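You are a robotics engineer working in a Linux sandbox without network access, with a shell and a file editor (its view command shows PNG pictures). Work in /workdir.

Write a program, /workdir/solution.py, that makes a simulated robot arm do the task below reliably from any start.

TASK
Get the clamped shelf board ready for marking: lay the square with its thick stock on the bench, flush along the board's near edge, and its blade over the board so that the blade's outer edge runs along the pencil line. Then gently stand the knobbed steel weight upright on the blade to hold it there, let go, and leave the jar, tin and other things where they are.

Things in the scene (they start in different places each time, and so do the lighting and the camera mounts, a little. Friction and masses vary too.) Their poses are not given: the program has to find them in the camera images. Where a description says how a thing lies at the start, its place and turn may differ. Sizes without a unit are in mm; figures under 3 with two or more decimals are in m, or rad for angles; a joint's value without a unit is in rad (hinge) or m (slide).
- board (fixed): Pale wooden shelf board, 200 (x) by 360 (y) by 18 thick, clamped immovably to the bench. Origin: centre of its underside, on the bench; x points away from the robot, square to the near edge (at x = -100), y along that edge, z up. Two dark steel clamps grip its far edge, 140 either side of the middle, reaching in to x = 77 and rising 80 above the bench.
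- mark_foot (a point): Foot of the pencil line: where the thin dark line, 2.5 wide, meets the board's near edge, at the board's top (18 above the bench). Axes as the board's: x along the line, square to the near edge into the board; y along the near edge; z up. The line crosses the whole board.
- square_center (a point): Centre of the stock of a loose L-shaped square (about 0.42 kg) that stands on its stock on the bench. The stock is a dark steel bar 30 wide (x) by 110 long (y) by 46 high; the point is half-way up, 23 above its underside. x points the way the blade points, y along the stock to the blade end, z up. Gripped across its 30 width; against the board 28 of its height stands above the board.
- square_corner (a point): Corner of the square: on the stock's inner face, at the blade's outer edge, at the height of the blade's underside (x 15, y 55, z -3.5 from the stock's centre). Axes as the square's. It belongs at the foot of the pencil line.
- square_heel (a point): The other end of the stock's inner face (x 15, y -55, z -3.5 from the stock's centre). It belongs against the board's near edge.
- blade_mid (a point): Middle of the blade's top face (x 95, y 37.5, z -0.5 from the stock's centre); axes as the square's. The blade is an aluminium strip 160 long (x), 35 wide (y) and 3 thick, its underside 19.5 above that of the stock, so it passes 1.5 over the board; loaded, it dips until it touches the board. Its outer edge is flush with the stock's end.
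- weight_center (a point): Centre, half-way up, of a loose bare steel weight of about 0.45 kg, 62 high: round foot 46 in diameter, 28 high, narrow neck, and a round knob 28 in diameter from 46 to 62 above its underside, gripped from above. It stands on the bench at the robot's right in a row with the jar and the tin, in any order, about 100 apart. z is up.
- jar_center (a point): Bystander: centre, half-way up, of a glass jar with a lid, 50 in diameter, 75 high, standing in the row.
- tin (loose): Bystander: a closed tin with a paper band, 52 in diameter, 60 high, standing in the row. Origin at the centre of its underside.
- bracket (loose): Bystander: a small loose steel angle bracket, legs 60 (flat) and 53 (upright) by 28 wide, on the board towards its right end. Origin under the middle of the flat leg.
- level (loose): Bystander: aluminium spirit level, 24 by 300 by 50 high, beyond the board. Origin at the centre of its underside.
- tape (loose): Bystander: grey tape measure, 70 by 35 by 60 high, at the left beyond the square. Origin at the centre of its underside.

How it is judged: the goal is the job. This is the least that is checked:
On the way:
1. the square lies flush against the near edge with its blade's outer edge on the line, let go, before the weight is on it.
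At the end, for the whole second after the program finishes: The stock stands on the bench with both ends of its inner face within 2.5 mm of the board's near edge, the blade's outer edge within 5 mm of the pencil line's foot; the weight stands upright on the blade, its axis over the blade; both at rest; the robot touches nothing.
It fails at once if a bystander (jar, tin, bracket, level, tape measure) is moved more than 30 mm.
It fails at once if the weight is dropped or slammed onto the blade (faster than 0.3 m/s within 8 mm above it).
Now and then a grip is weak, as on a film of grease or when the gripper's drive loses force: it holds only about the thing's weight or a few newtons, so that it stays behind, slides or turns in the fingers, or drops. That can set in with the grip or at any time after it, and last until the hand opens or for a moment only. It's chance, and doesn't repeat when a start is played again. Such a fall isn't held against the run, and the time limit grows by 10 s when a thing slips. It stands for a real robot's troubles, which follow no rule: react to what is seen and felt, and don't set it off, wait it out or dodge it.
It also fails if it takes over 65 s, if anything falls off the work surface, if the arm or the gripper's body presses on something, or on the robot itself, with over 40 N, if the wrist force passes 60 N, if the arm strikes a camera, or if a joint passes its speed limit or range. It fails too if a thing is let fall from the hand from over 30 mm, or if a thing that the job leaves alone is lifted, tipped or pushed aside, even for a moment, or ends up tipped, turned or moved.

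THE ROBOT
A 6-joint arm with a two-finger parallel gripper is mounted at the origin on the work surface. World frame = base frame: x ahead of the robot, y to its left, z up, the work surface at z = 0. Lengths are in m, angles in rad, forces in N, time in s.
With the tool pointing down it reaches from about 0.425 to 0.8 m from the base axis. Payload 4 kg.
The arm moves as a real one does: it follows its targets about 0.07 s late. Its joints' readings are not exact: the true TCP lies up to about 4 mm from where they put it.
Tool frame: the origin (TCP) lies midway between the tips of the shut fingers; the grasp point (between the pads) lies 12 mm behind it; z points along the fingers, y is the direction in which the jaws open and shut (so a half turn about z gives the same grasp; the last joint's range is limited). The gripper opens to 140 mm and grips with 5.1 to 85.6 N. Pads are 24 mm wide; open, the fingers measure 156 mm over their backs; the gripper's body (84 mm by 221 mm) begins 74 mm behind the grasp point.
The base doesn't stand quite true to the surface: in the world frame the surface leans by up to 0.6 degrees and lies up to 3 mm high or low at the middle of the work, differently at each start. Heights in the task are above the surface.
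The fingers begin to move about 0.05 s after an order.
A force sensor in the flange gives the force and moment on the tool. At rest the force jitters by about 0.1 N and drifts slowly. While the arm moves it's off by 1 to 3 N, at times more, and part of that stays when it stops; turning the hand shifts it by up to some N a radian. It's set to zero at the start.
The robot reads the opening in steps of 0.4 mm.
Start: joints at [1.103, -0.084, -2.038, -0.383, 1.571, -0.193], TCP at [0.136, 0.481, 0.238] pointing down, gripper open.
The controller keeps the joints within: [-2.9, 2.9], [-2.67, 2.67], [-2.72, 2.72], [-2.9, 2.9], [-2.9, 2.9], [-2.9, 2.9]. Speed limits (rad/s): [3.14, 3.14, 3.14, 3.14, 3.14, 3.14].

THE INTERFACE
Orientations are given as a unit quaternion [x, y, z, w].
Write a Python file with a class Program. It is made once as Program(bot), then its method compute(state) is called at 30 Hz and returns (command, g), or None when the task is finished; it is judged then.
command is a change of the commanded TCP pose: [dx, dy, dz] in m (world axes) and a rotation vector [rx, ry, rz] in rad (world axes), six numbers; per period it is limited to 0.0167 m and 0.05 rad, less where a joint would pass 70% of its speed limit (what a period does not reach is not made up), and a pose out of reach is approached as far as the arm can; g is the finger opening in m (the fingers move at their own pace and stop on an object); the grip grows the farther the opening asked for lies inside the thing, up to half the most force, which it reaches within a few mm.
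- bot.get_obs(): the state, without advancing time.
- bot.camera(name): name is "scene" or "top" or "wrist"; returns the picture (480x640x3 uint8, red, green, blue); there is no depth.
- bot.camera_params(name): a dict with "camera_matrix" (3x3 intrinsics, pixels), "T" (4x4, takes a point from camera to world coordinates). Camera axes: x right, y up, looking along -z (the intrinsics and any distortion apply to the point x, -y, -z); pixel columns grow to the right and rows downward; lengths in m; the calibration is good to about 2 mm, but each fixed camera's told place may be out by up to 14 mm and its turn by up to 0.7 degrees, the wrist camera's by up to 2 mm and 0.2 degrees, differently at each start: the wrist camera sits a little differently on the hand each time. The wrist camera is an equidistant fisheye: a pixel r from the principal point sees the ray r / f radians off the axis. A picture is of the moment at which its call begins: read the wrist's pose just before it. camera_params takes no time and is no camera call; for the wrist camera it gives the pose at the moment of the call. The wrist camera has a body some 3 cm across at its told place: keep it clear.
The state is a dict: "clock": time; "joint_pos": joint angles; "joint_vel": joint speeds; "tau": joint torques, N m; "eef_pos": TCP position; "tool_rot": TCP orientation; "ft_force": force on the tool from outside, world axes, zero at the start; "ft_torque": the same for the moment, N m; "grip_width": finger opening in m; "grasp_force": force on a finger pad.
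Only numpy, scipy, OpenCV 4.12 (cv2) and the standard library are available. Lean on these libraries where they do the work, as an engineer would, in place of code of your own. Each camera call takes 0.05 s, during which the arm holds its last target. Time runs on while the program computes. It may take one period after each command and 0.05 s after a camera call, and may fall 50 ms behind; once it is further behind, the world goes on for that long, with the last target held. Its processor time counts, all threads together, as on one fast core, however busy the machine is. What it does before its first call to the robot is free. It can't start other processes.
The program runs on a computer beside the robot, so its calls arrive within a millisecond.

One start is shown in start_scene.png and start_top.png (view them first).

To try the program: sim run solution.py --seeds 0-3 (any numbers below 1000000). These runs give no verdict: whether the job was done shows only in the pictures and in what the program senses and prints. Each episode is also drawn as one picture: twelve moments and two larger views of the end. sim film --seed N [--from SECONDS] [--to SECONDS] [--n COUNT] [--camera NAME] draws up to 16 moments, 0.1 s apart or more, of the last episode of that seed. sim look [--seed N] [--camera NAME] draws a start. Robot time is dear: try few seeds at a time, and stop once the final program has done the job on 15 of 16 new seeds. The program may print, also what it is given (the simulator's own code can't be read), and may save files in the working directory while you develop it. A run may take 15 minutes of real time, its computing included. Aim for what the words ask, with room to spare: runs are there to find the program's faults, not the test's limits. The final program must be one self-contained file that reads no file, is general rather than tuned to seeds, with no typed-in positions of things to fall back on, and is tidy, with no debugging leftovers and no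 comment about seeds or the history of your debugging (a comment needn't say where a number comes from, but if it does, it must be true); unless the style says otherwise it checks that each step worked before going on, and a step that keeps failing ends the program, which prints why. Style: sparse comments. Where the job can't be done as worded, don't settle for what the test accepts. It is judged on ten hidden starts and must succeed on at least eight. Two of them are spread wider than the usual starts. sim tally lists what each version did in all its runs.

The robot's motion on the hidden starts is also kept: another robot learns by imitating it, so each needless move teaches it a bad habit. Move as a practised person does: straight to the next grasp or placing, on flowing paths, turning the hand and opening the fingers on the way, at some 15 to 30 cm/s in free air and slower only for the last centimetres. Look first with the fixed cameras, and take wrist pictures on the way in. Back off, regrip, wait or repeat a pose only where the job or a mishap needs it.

View /workdir/start_scene.png

View /workdir/start_top.png

```bash
cd /workdir; ls -la; sim --help; sim run --help; sim look --help; sim film --help; nproc; python3 -c "import cv2,scipy,numpy;print(cv2.__version__,scipy.__version__,numpy.__version__)"
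```

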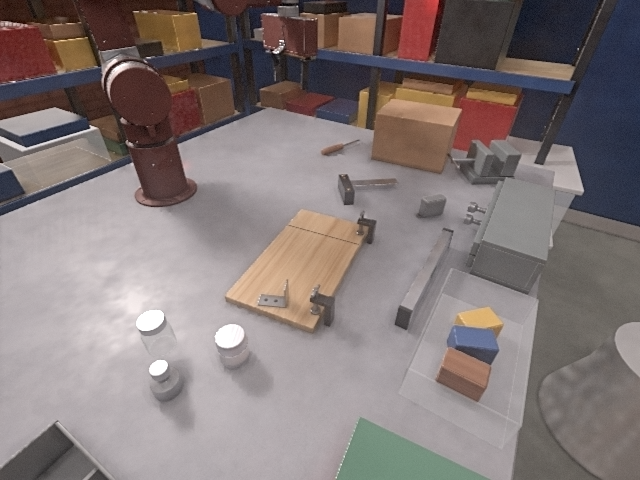

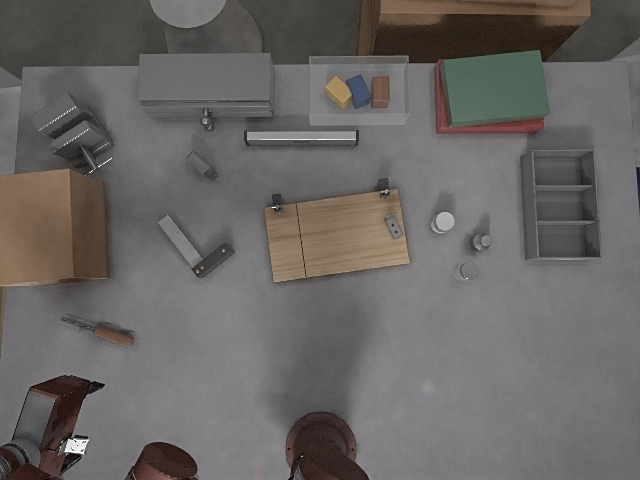

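```text
total 792
drwxr-xr-x  3 agent agent   4096 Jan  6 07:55 .
drwxr-xr-x 23 root  root    4096 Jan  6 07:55 ..
drwxr-xr-x  2 agent agent   4096 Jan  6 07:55 pics
-rw-r--r--  1 agent agent 422928 Jan  1  1970 start_scene.png
-rw-r--r--  1 agent agent 369802 Jan  1  1970 start_top.png
usage: sim [-h] {run,look,film,tally} ...

positional arguments:
  {run,look,film,tally}

options:
  -h, --help            show this help message and exit
usage: sim run [-h] [--seeds SEEDS] [--film] program

positional arguments:
  program

options:
  -h, --help     show this help message and exit
  --seeds SEEDS
  --film
usage: sim look [-h] [--seed SEED] [--camera CAMERA]

options:
  -h, --help       show this help message and exit
  --seed SEED
  --camera CAMERA
usage: sim film [-h] [--seed SEED] [--from START] [--to STOP] [--n N]
                [--camera CAMERA]

options:
  -h, --help       show this help message and exit
  --seed SEED
  --from START
  --to STOP
  --n N
  --camera CAMERA
4
4.12.0 1.16.1 2.3.5
```

```bash
cd /workdir; mkdir -p dev data; cat > dev/cap.py <<'E'
import numpy as np, cv2, pickle, os, time
class Program:
    def __init__(s, bot):
        s.bot=bot
    def compute(s, st):
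        d={'st':st}
        for n in ('top','scene','wrist'):
            d[n+'_p']=s.bot.camera_params(n); d[n]=s.bot.camera(n)
        k=len([f for f in os.listdir('/workdir/data') if f.startswith('s')])
        pickle.dump(d,open('/workdir/data/s%d_%d.pkl'%(k,time.time_ns()%100000),'wb'))
        np.set_printoptions(precision=4,suppress=True)
        print(k)
        if k<1:
            print(st)
            for n in ('top','scene','wrist'): print(n,d[n+'_p'])
        return None
E
time sim run dev/cap.py --seeds 0-1; ls data pics; sim tally
```

```text
seed 0: ran (1.45 s)
  peaks (forces smoothed over 0.04 s; joint_speed as a share of its limit): {'wrist_N': 0.08, 'joint_speed': 0.0}
  printed:
    1
seed 1: ran (1.45 s)
  peaks (forces smoothed over 0.04 s; joint_speed as a share of its limit): {'wrist_N': 0.09, 'joint_speed': 0.0}
  printed:
    0
    {'clock': 0.0, 'joint_pos': array([ 1.1026, -0.0838, -2.0473, -0.3786,  1.5709, -0.1925]), 'joint_vel': array([-0.0014,  0.0004, -0.0006,  0.    ,  0.0003,  0.0007]), 'tau': array([ -0.1995, -25.8195,  25.8439,  -6.1042,  -0.0003,   0.02  ]), 'eef_pos': array([0.1339, 0.4769, 0.2326]), 'tool_rot': array([ 0.7975,  0.6032, -0.0064,  0.0031]), 'ft_force': array([0., 0., 0.]), 'ft_torque': array([0.0059, 0.0039, 0.0022]), 'grasp_force': 0.0, 'grip_width': 0.14052499999999998}
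    top {'camera_matrix': array([[445.0886,   0.    , 318.485 ],
           [  0.    , 445.0886, 230.4751],
           [  0.    ,   0.    ,   1.    ]]), 'T': array([[ 0.0147,  0.9923, -0.123 ,  0.4123],
           [-0.9997,  0.0172,  0.0192,  0.0175],
           [ 0.0212,  0.1227,  0.9922,  1.18  ],
           [ 0.    ,  0.    ,  0.    ,  1.    ]])}
    scene {'camera_matrix': array([[338.5022,   0.    , 323.2111],
           [  0.    , 338.5022, 237.7026],
           [  0.    ,   0.    ,   1.    ]]), 'T': array([[ 0.8558, -0.324 ,  0.4032,  0.897 ],
           [ 0.517 ,  0.5647, -0.6433, -0.5298],
           [-0.0193,  0.759 ,  0.6508,  0.5583],
           [ 0.    ,  0.    ,  0.    ,  1.    ]])}
    wrist {'camera_matrix': array([[432.4184,   0.    , 319.417 ],
           [  0.    , 432.4184, 232.9977],
           [  0.    ,   0.    ,   1.    ]]), 'T': array([[ 0.9621,  0.2613,  0.0781,  0.1596],
           [-0.2727,  0.9247,  0.2658,  0.5545],
           [-0.0028, -0.277 ,  0.9609,  0.411 ],
           [ 0.    ,  0.    ,  0.    ,  1.    ]])}
2 run
data:
s0_46008.pkl
s1_74526.pkl

pics:
version 1, dev/cap.py: 2 runs, on seeds 0-1; peak wrist force 0 N, highest fall 0 mm, largest shift of a thing to be left alone 0 mm
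The program as it stands hasn't run.

real	0m2.959s
user	0m0.030s
sys	0m0.004s
```

```bash
cd /workdir; rm data/*; cat > dev/cap.py <<'E'
import numpy as np, cv2, pickle, os, time
class Program:
    def __init__(s, bot):
        s.bot=bot
    def compute(s, st):
        d={'st':st}
        for n in ('top','scene','wrist'):
            d[n+'_p']=s.bot.camera_params(n); d[n]=s.bot.camera(n)
        k='%d'%(int(d['top'].astype(int).sum()))
        pickle.dump(d,open('/workdir/data/t%s.pkl'%k,'wb'))
        print('FILE',k)
        return None
E
sim run dev/cap.py --seeds 0-15 > o.txt; cat > dev/ren.py <<'E'
import re,os,sys
seed=None
for l in open('o.txt'):
    m=re.match(r'seed (\d+)',l)
    if m: seed=m[1]
    m=re.search(r'FILE (\d+)',l)
    if m: os.rename(f'data/t{m[1]}.pkl',f'data/{sys.argv[1]}{seed}.pkl')
E
python3 dev/ren.py s; ls data pics
python3 - <<'E'
import pickle,cv2,numpy as np
np.set_printoptions(precision=3,suppress=True)
D=[pickle.load(open(f'data/s{i}.pkl','rb')) for i in range(16)]
for d in D: print(d['top_p']['T'][:3,3],d['top_p']['camera_matrix'][0],d['scene_p']['T'][:3,3],d['wrist_p']['camera_matrix'][0],d['st']['eef_pos'])
im=[cv2.resize(d['top'][100:360,110:550],None,fx=1.1,fy=1.1) for d in D]
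cv2.imwrite('a.png',np.vstack([np.hstack(im[i*4:i*4+4]) for i in range(4)])[...,::-1])
im=[cv2.resize(d['scene'],None,fx=.75,fy=.75) for d in D]
cv2.imwrite('b.png',np.vstack([np.hstack(im[i*4:i*4+4]) for i in range(4)])[...,::-1])
cv2.imwrite('c.png',np.hstack([D[0]['wrist'],D[1]['wrist']])[...,::-1])
E
```

View /workdir/a.png

View /workdir/b.png

View /workdir/c.png

```text
data:
s0.pkl
s1.pkl
s10.pkl
s11.pkl
s12.pkl
s13.pkl
s14.pkl
s15.pkl
s2.pkl
s3.pkl
s4.pkl
s5.pkl
s6.pkl
s7.pkl
s8.pkl
s9.pkl

pics:
[ 0.413 -0.014  1.206] [445.089   0.    318.485] [ 0.905 -0.556  0.568] [432.418   0.    319.417] [0.134 0.477 0.233]
[0.412 0.017 1.18 ] [445.089   0.    318.485] [ 0.897 -0.53   0.558] [432.418   0.    319.417] [0.134 0.477 0.233]
[ 0.405 -0.024  1.188] [445.089   0.    318.485] [ 0.874 -0.524  0.551] [432.418   0.    319.417] [0.136 0.48  0.237]
[ 0.423 -0.022  1.217] [445.089   0.    318.485] [ 0.889 -0.521  0.555] [432.418   0.    319.417] [0.134 0.477 0.233]
[ 0.428 -0.011  1.203] [445.089   0.    318.485] [ 0.92  -0.53   0.559] [432.418   0.    319.417] [0.134 0.477 0.233]
[ 0.411 -0.017  1.208] [445.089   0.    318.485] [ 0.921 -0.532  0.556] [432.418   0.    319.417] [0.134 0.477 0.233]
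[ 0.407 -0.002  1.185] [445.089   0.    318.485] [ 0.913 -0.52   0.571] [432.418   0.    319.417] [0.135 0.48  0.235]
[ 0.38  -0.018  1.19 ] [445.089   0.    318.485] [ 0.875 -0.545  0.537] [432.418   0.    319.417] [0.134 0.477 0.233]
[0.411 0.005 1.22 ] [445.089   0.    318.485] [ 0.911 -0.509  0.556] [432.418   0.    319.417] [0.136 0.48  0.237]
[ 0.435 -0.003  1.2  ] [445.089   0.    318.485] [ 0.875 -0.527  0.567] [432.418   0.    319.417] [0.134 0.477 0.233]
[ 0.412 -0.023  1.204] [445.089   0.    318.485] [ 0.919 -0.535  0.541] [432.418   0.    319.417] [0.136 0.48  0.237]
[ 0.409 -0.001  1.213] [445.089   0.    318.485] [ 0.883 -0.534  0.57 ] [432.418   0.    319.417] [0.134 0.477 0.23 ]
[0.403 0.014 1.186] [445.089   0.    318.485] [ 0.912 -0.514  0.546] [432.418   0.    319.417] [0.136 0.48  0.237]
[0.438 0.004 1.215] [445.089   0.    318.485] [ 0.876 -0.516  0.538] [432.418   0.    319.417] [0.136 0.48  0.237]
[0.429 0.02  1.192] [445.089   0.    318.485] [ 0.874 -0.506  0.58 ] [432.418   0.    319.417] [0.134 0.477 0.233]
[ 0.439 -0.028  1.209] [445.089   0.    318.485] [ 0.883 -0.545  0.524] [432.418   0.    319.417] [0.136 0.48  0.237]
```

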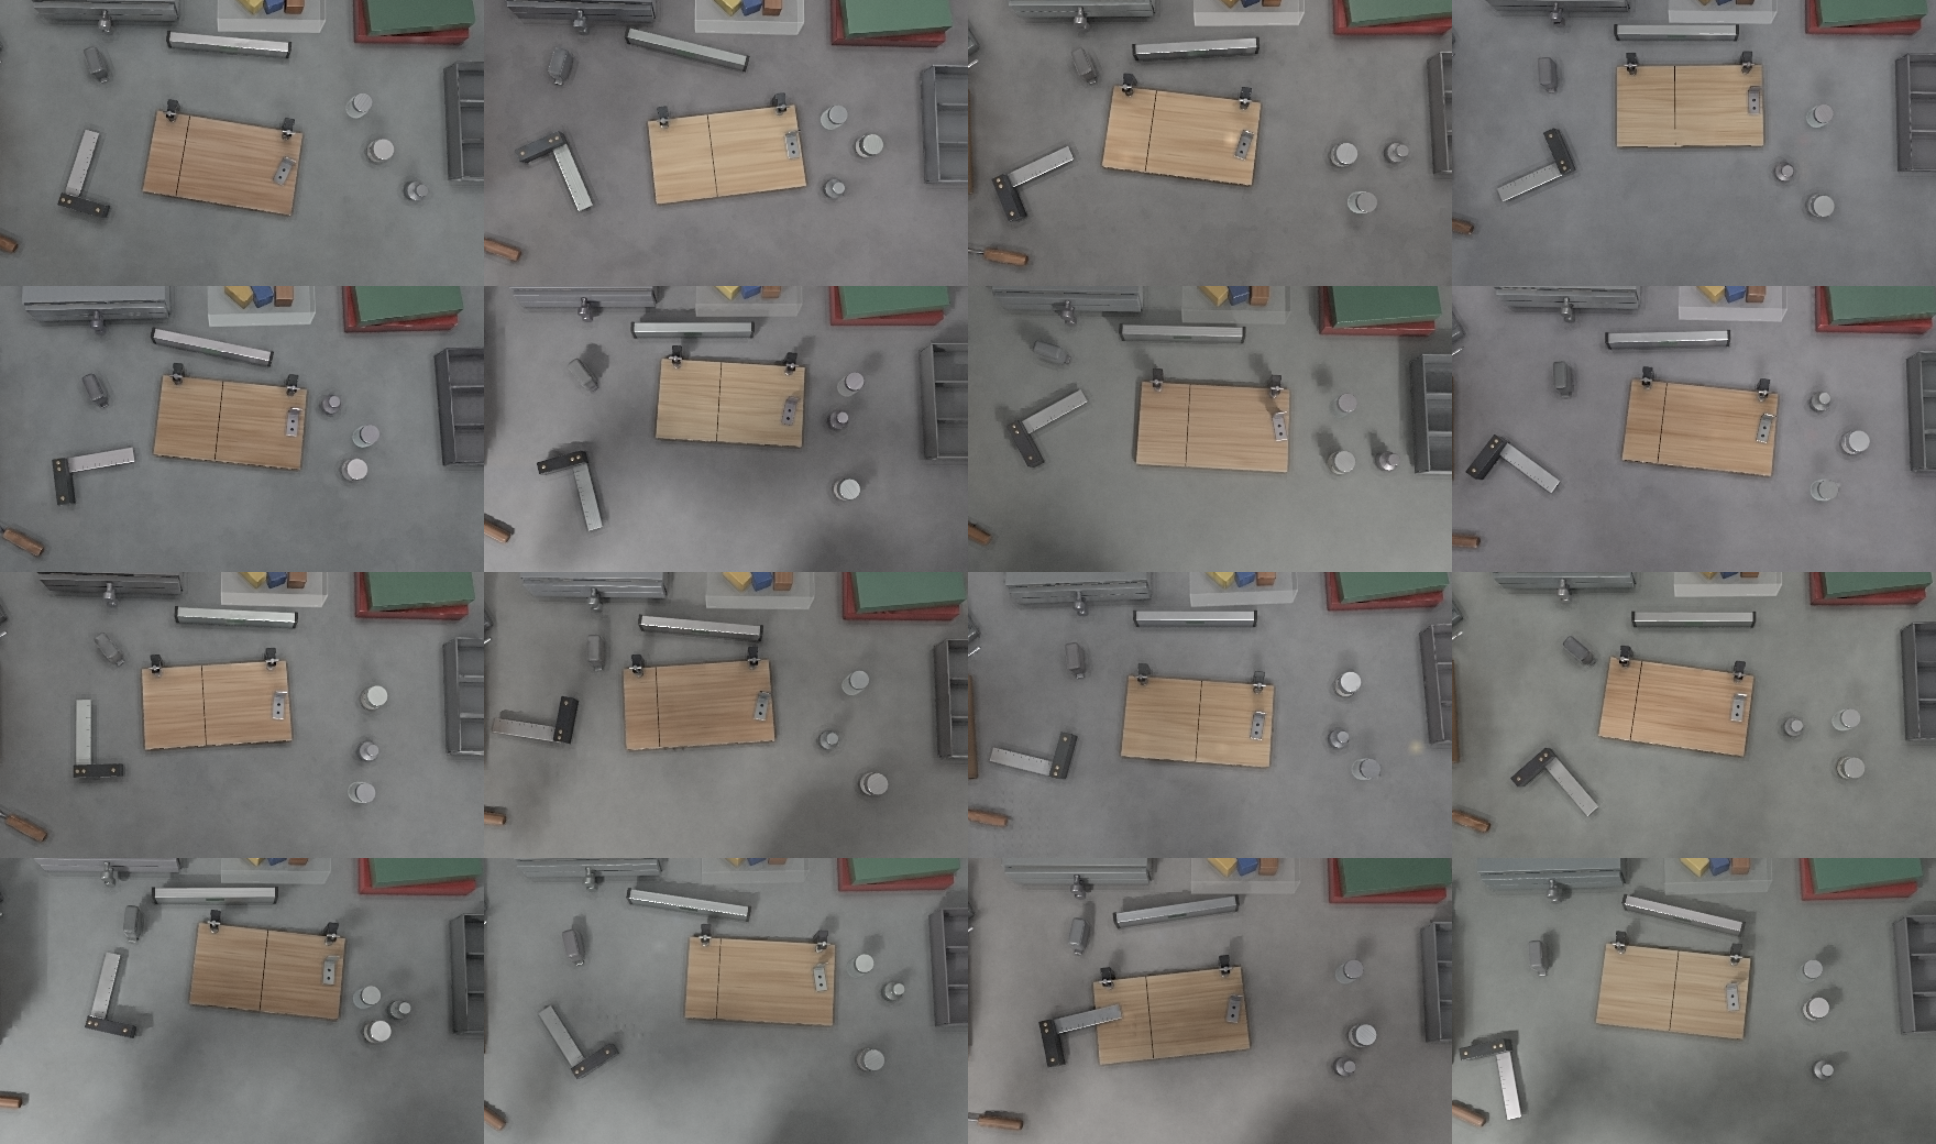

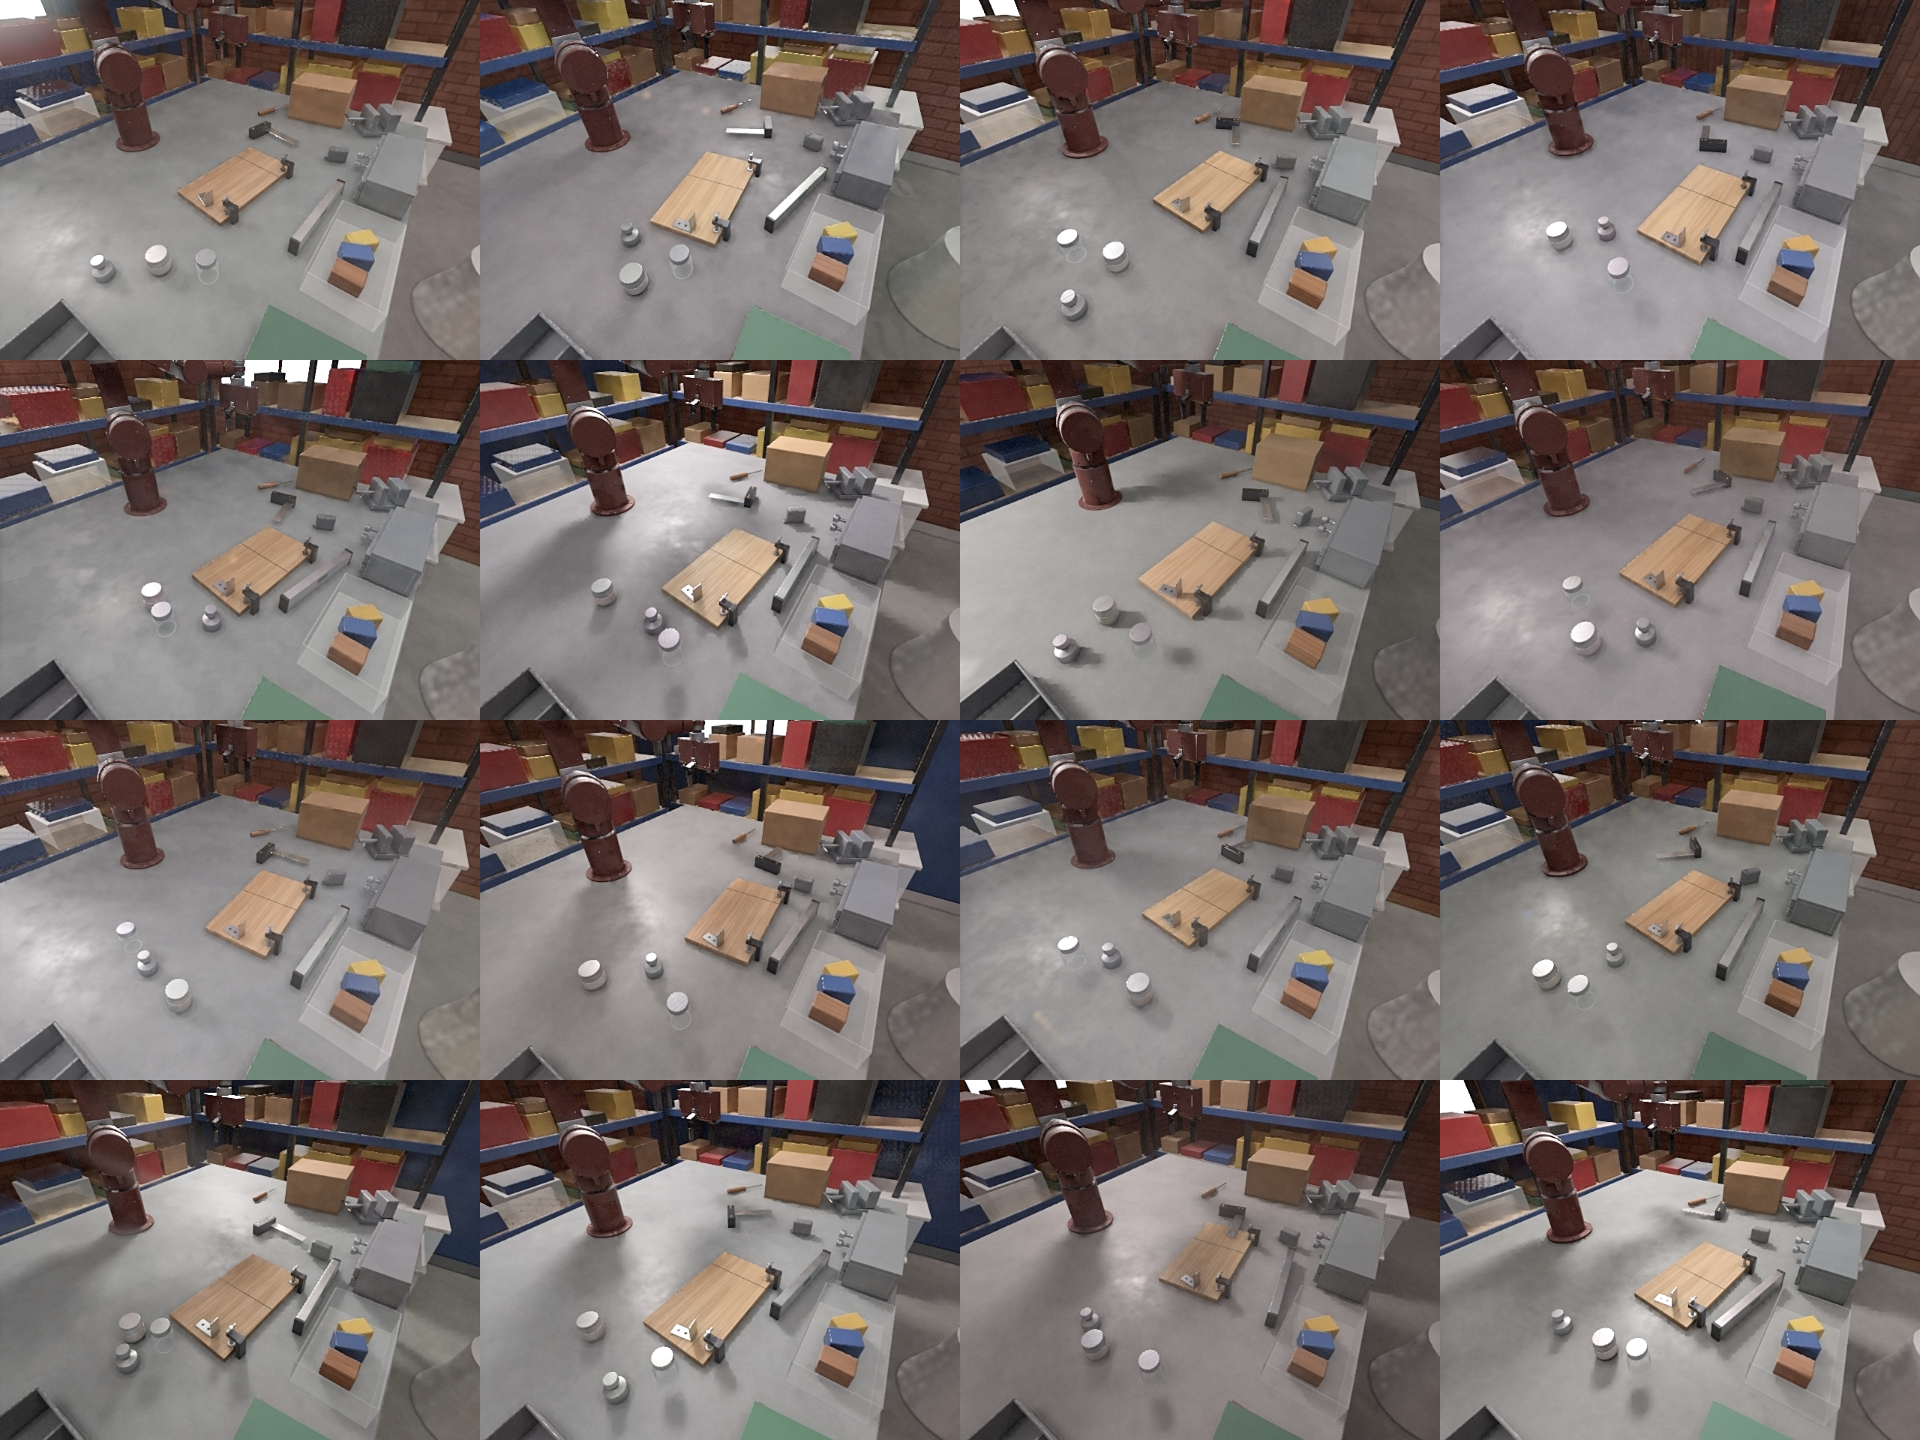

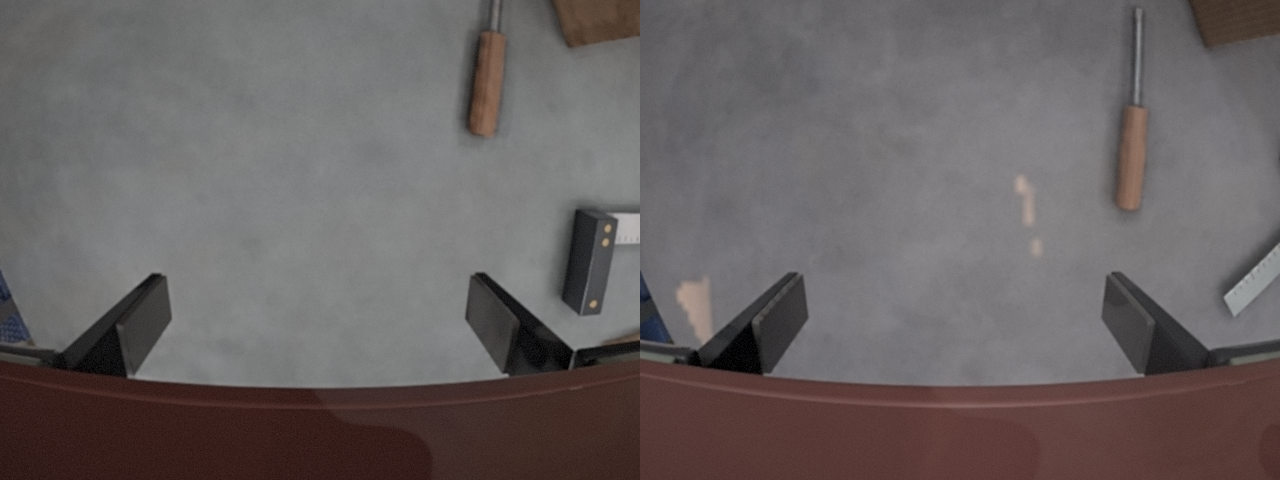

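```bash
cd /workdir; python3 - <<'E'
import pickle,cv2,numpy as np
from scipy.spatial.transform import Rotation as R
np.set_printoptions(precision=4,suppress=True)
D=[pickle.load(open(f'data/s{i}.pkl','rb')) for i in range(16)]
for d in D[:4]:
    H=np.eye(4);H[:3,:3]=R.from_quat(d['st']['tool_rot']).as_matrix();H[:3,3]=d['st']['eef_pos']
    print(np.linalg.inv(H)@d['wrist_p']['T'])
def rect(d,n,z,x0,x1,y0,y1,r):
    X,Y=np.meshgrid(np.arange(x1,x0,-r),np.arange(y1,y0,-r),indexing='ij')
    T=d[n+'_p']['T'];K=d[n+'_p']['camera_matrix']
    p=(np.stack([X,Y,0*X+z],-1)-T[:3,3])@T[:3,:3]
    return cv2.remap(d[n],(K[0,2]+K[0,0]*p[...,0]/-p[...,2]).astype('f'),(K[1,2]+K[1,1]*p[...,1]/p[...,2]).astype('f'),cv2.INTER_CUBIC)
im=[rect(D[i],'top',0.0,.2,1.0,-.7,.8,.0015) for i in (7,9,12,14)]
for m in im:
    for x in range(3,10): cv2.putText(m,'-%.1f'%(x/10),(0,int((1-x/10)/.0015)+4),0,.4,(0,255,255))
    for y in range(-6,8): cv2.putText(m,'|%.1f'%(y/10),(int((.8-y/10)/.0015),525),0,.4,(0,255,255))
cv2.imwrite('a.png',np.vstack([np.hstack(im[:2]),np.hstack(im[2:])])[...,::-1])
im=[rect(D[i],'top',0.06,.38,.78,-.5,-.14,.001) for i in range(15)]
cv2.imwrite('b.png',np.vstack([np.hstack(im[i*5:i*5+5]) for i in range(3)])[...,::-1])
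E
```

View /workdir/a.png

View /workdir/b.png

```text
[[-0.0005  0.9646  0.2637  0.0793]
 [ 1.      0.0005  0.0002  0.0031]
 [ 0.      0.2637 -0.9646 -0.1795]
 [ 0.      0.      0.      1.    ]]
[[-0.0005  0.9646  0.2637  0.0793]
 [ 1.      0.0005  0.0001  0.0031]
 [ 0.      0.2637 -0.9646 -0.1795]
 [ 0.      0.      0.      1.    ]]
[[-0.0005  0.9646  0.2636  0.0793]
 [ 1.      0.0005  0.0001  0.0031]
 [ 0.      0.2636 -0.9646 -0.1796]
 [ 0.      0.      0.      1.    ]]
[[-0.0005  0.9646  0.2636  0.0793]
 [ 1.      0.0005  0.0001  0.0031]
 [ 0.      0.2636 -0.9646 -0.1795]
 [ 0.      0.      0.      1.    ]]
```

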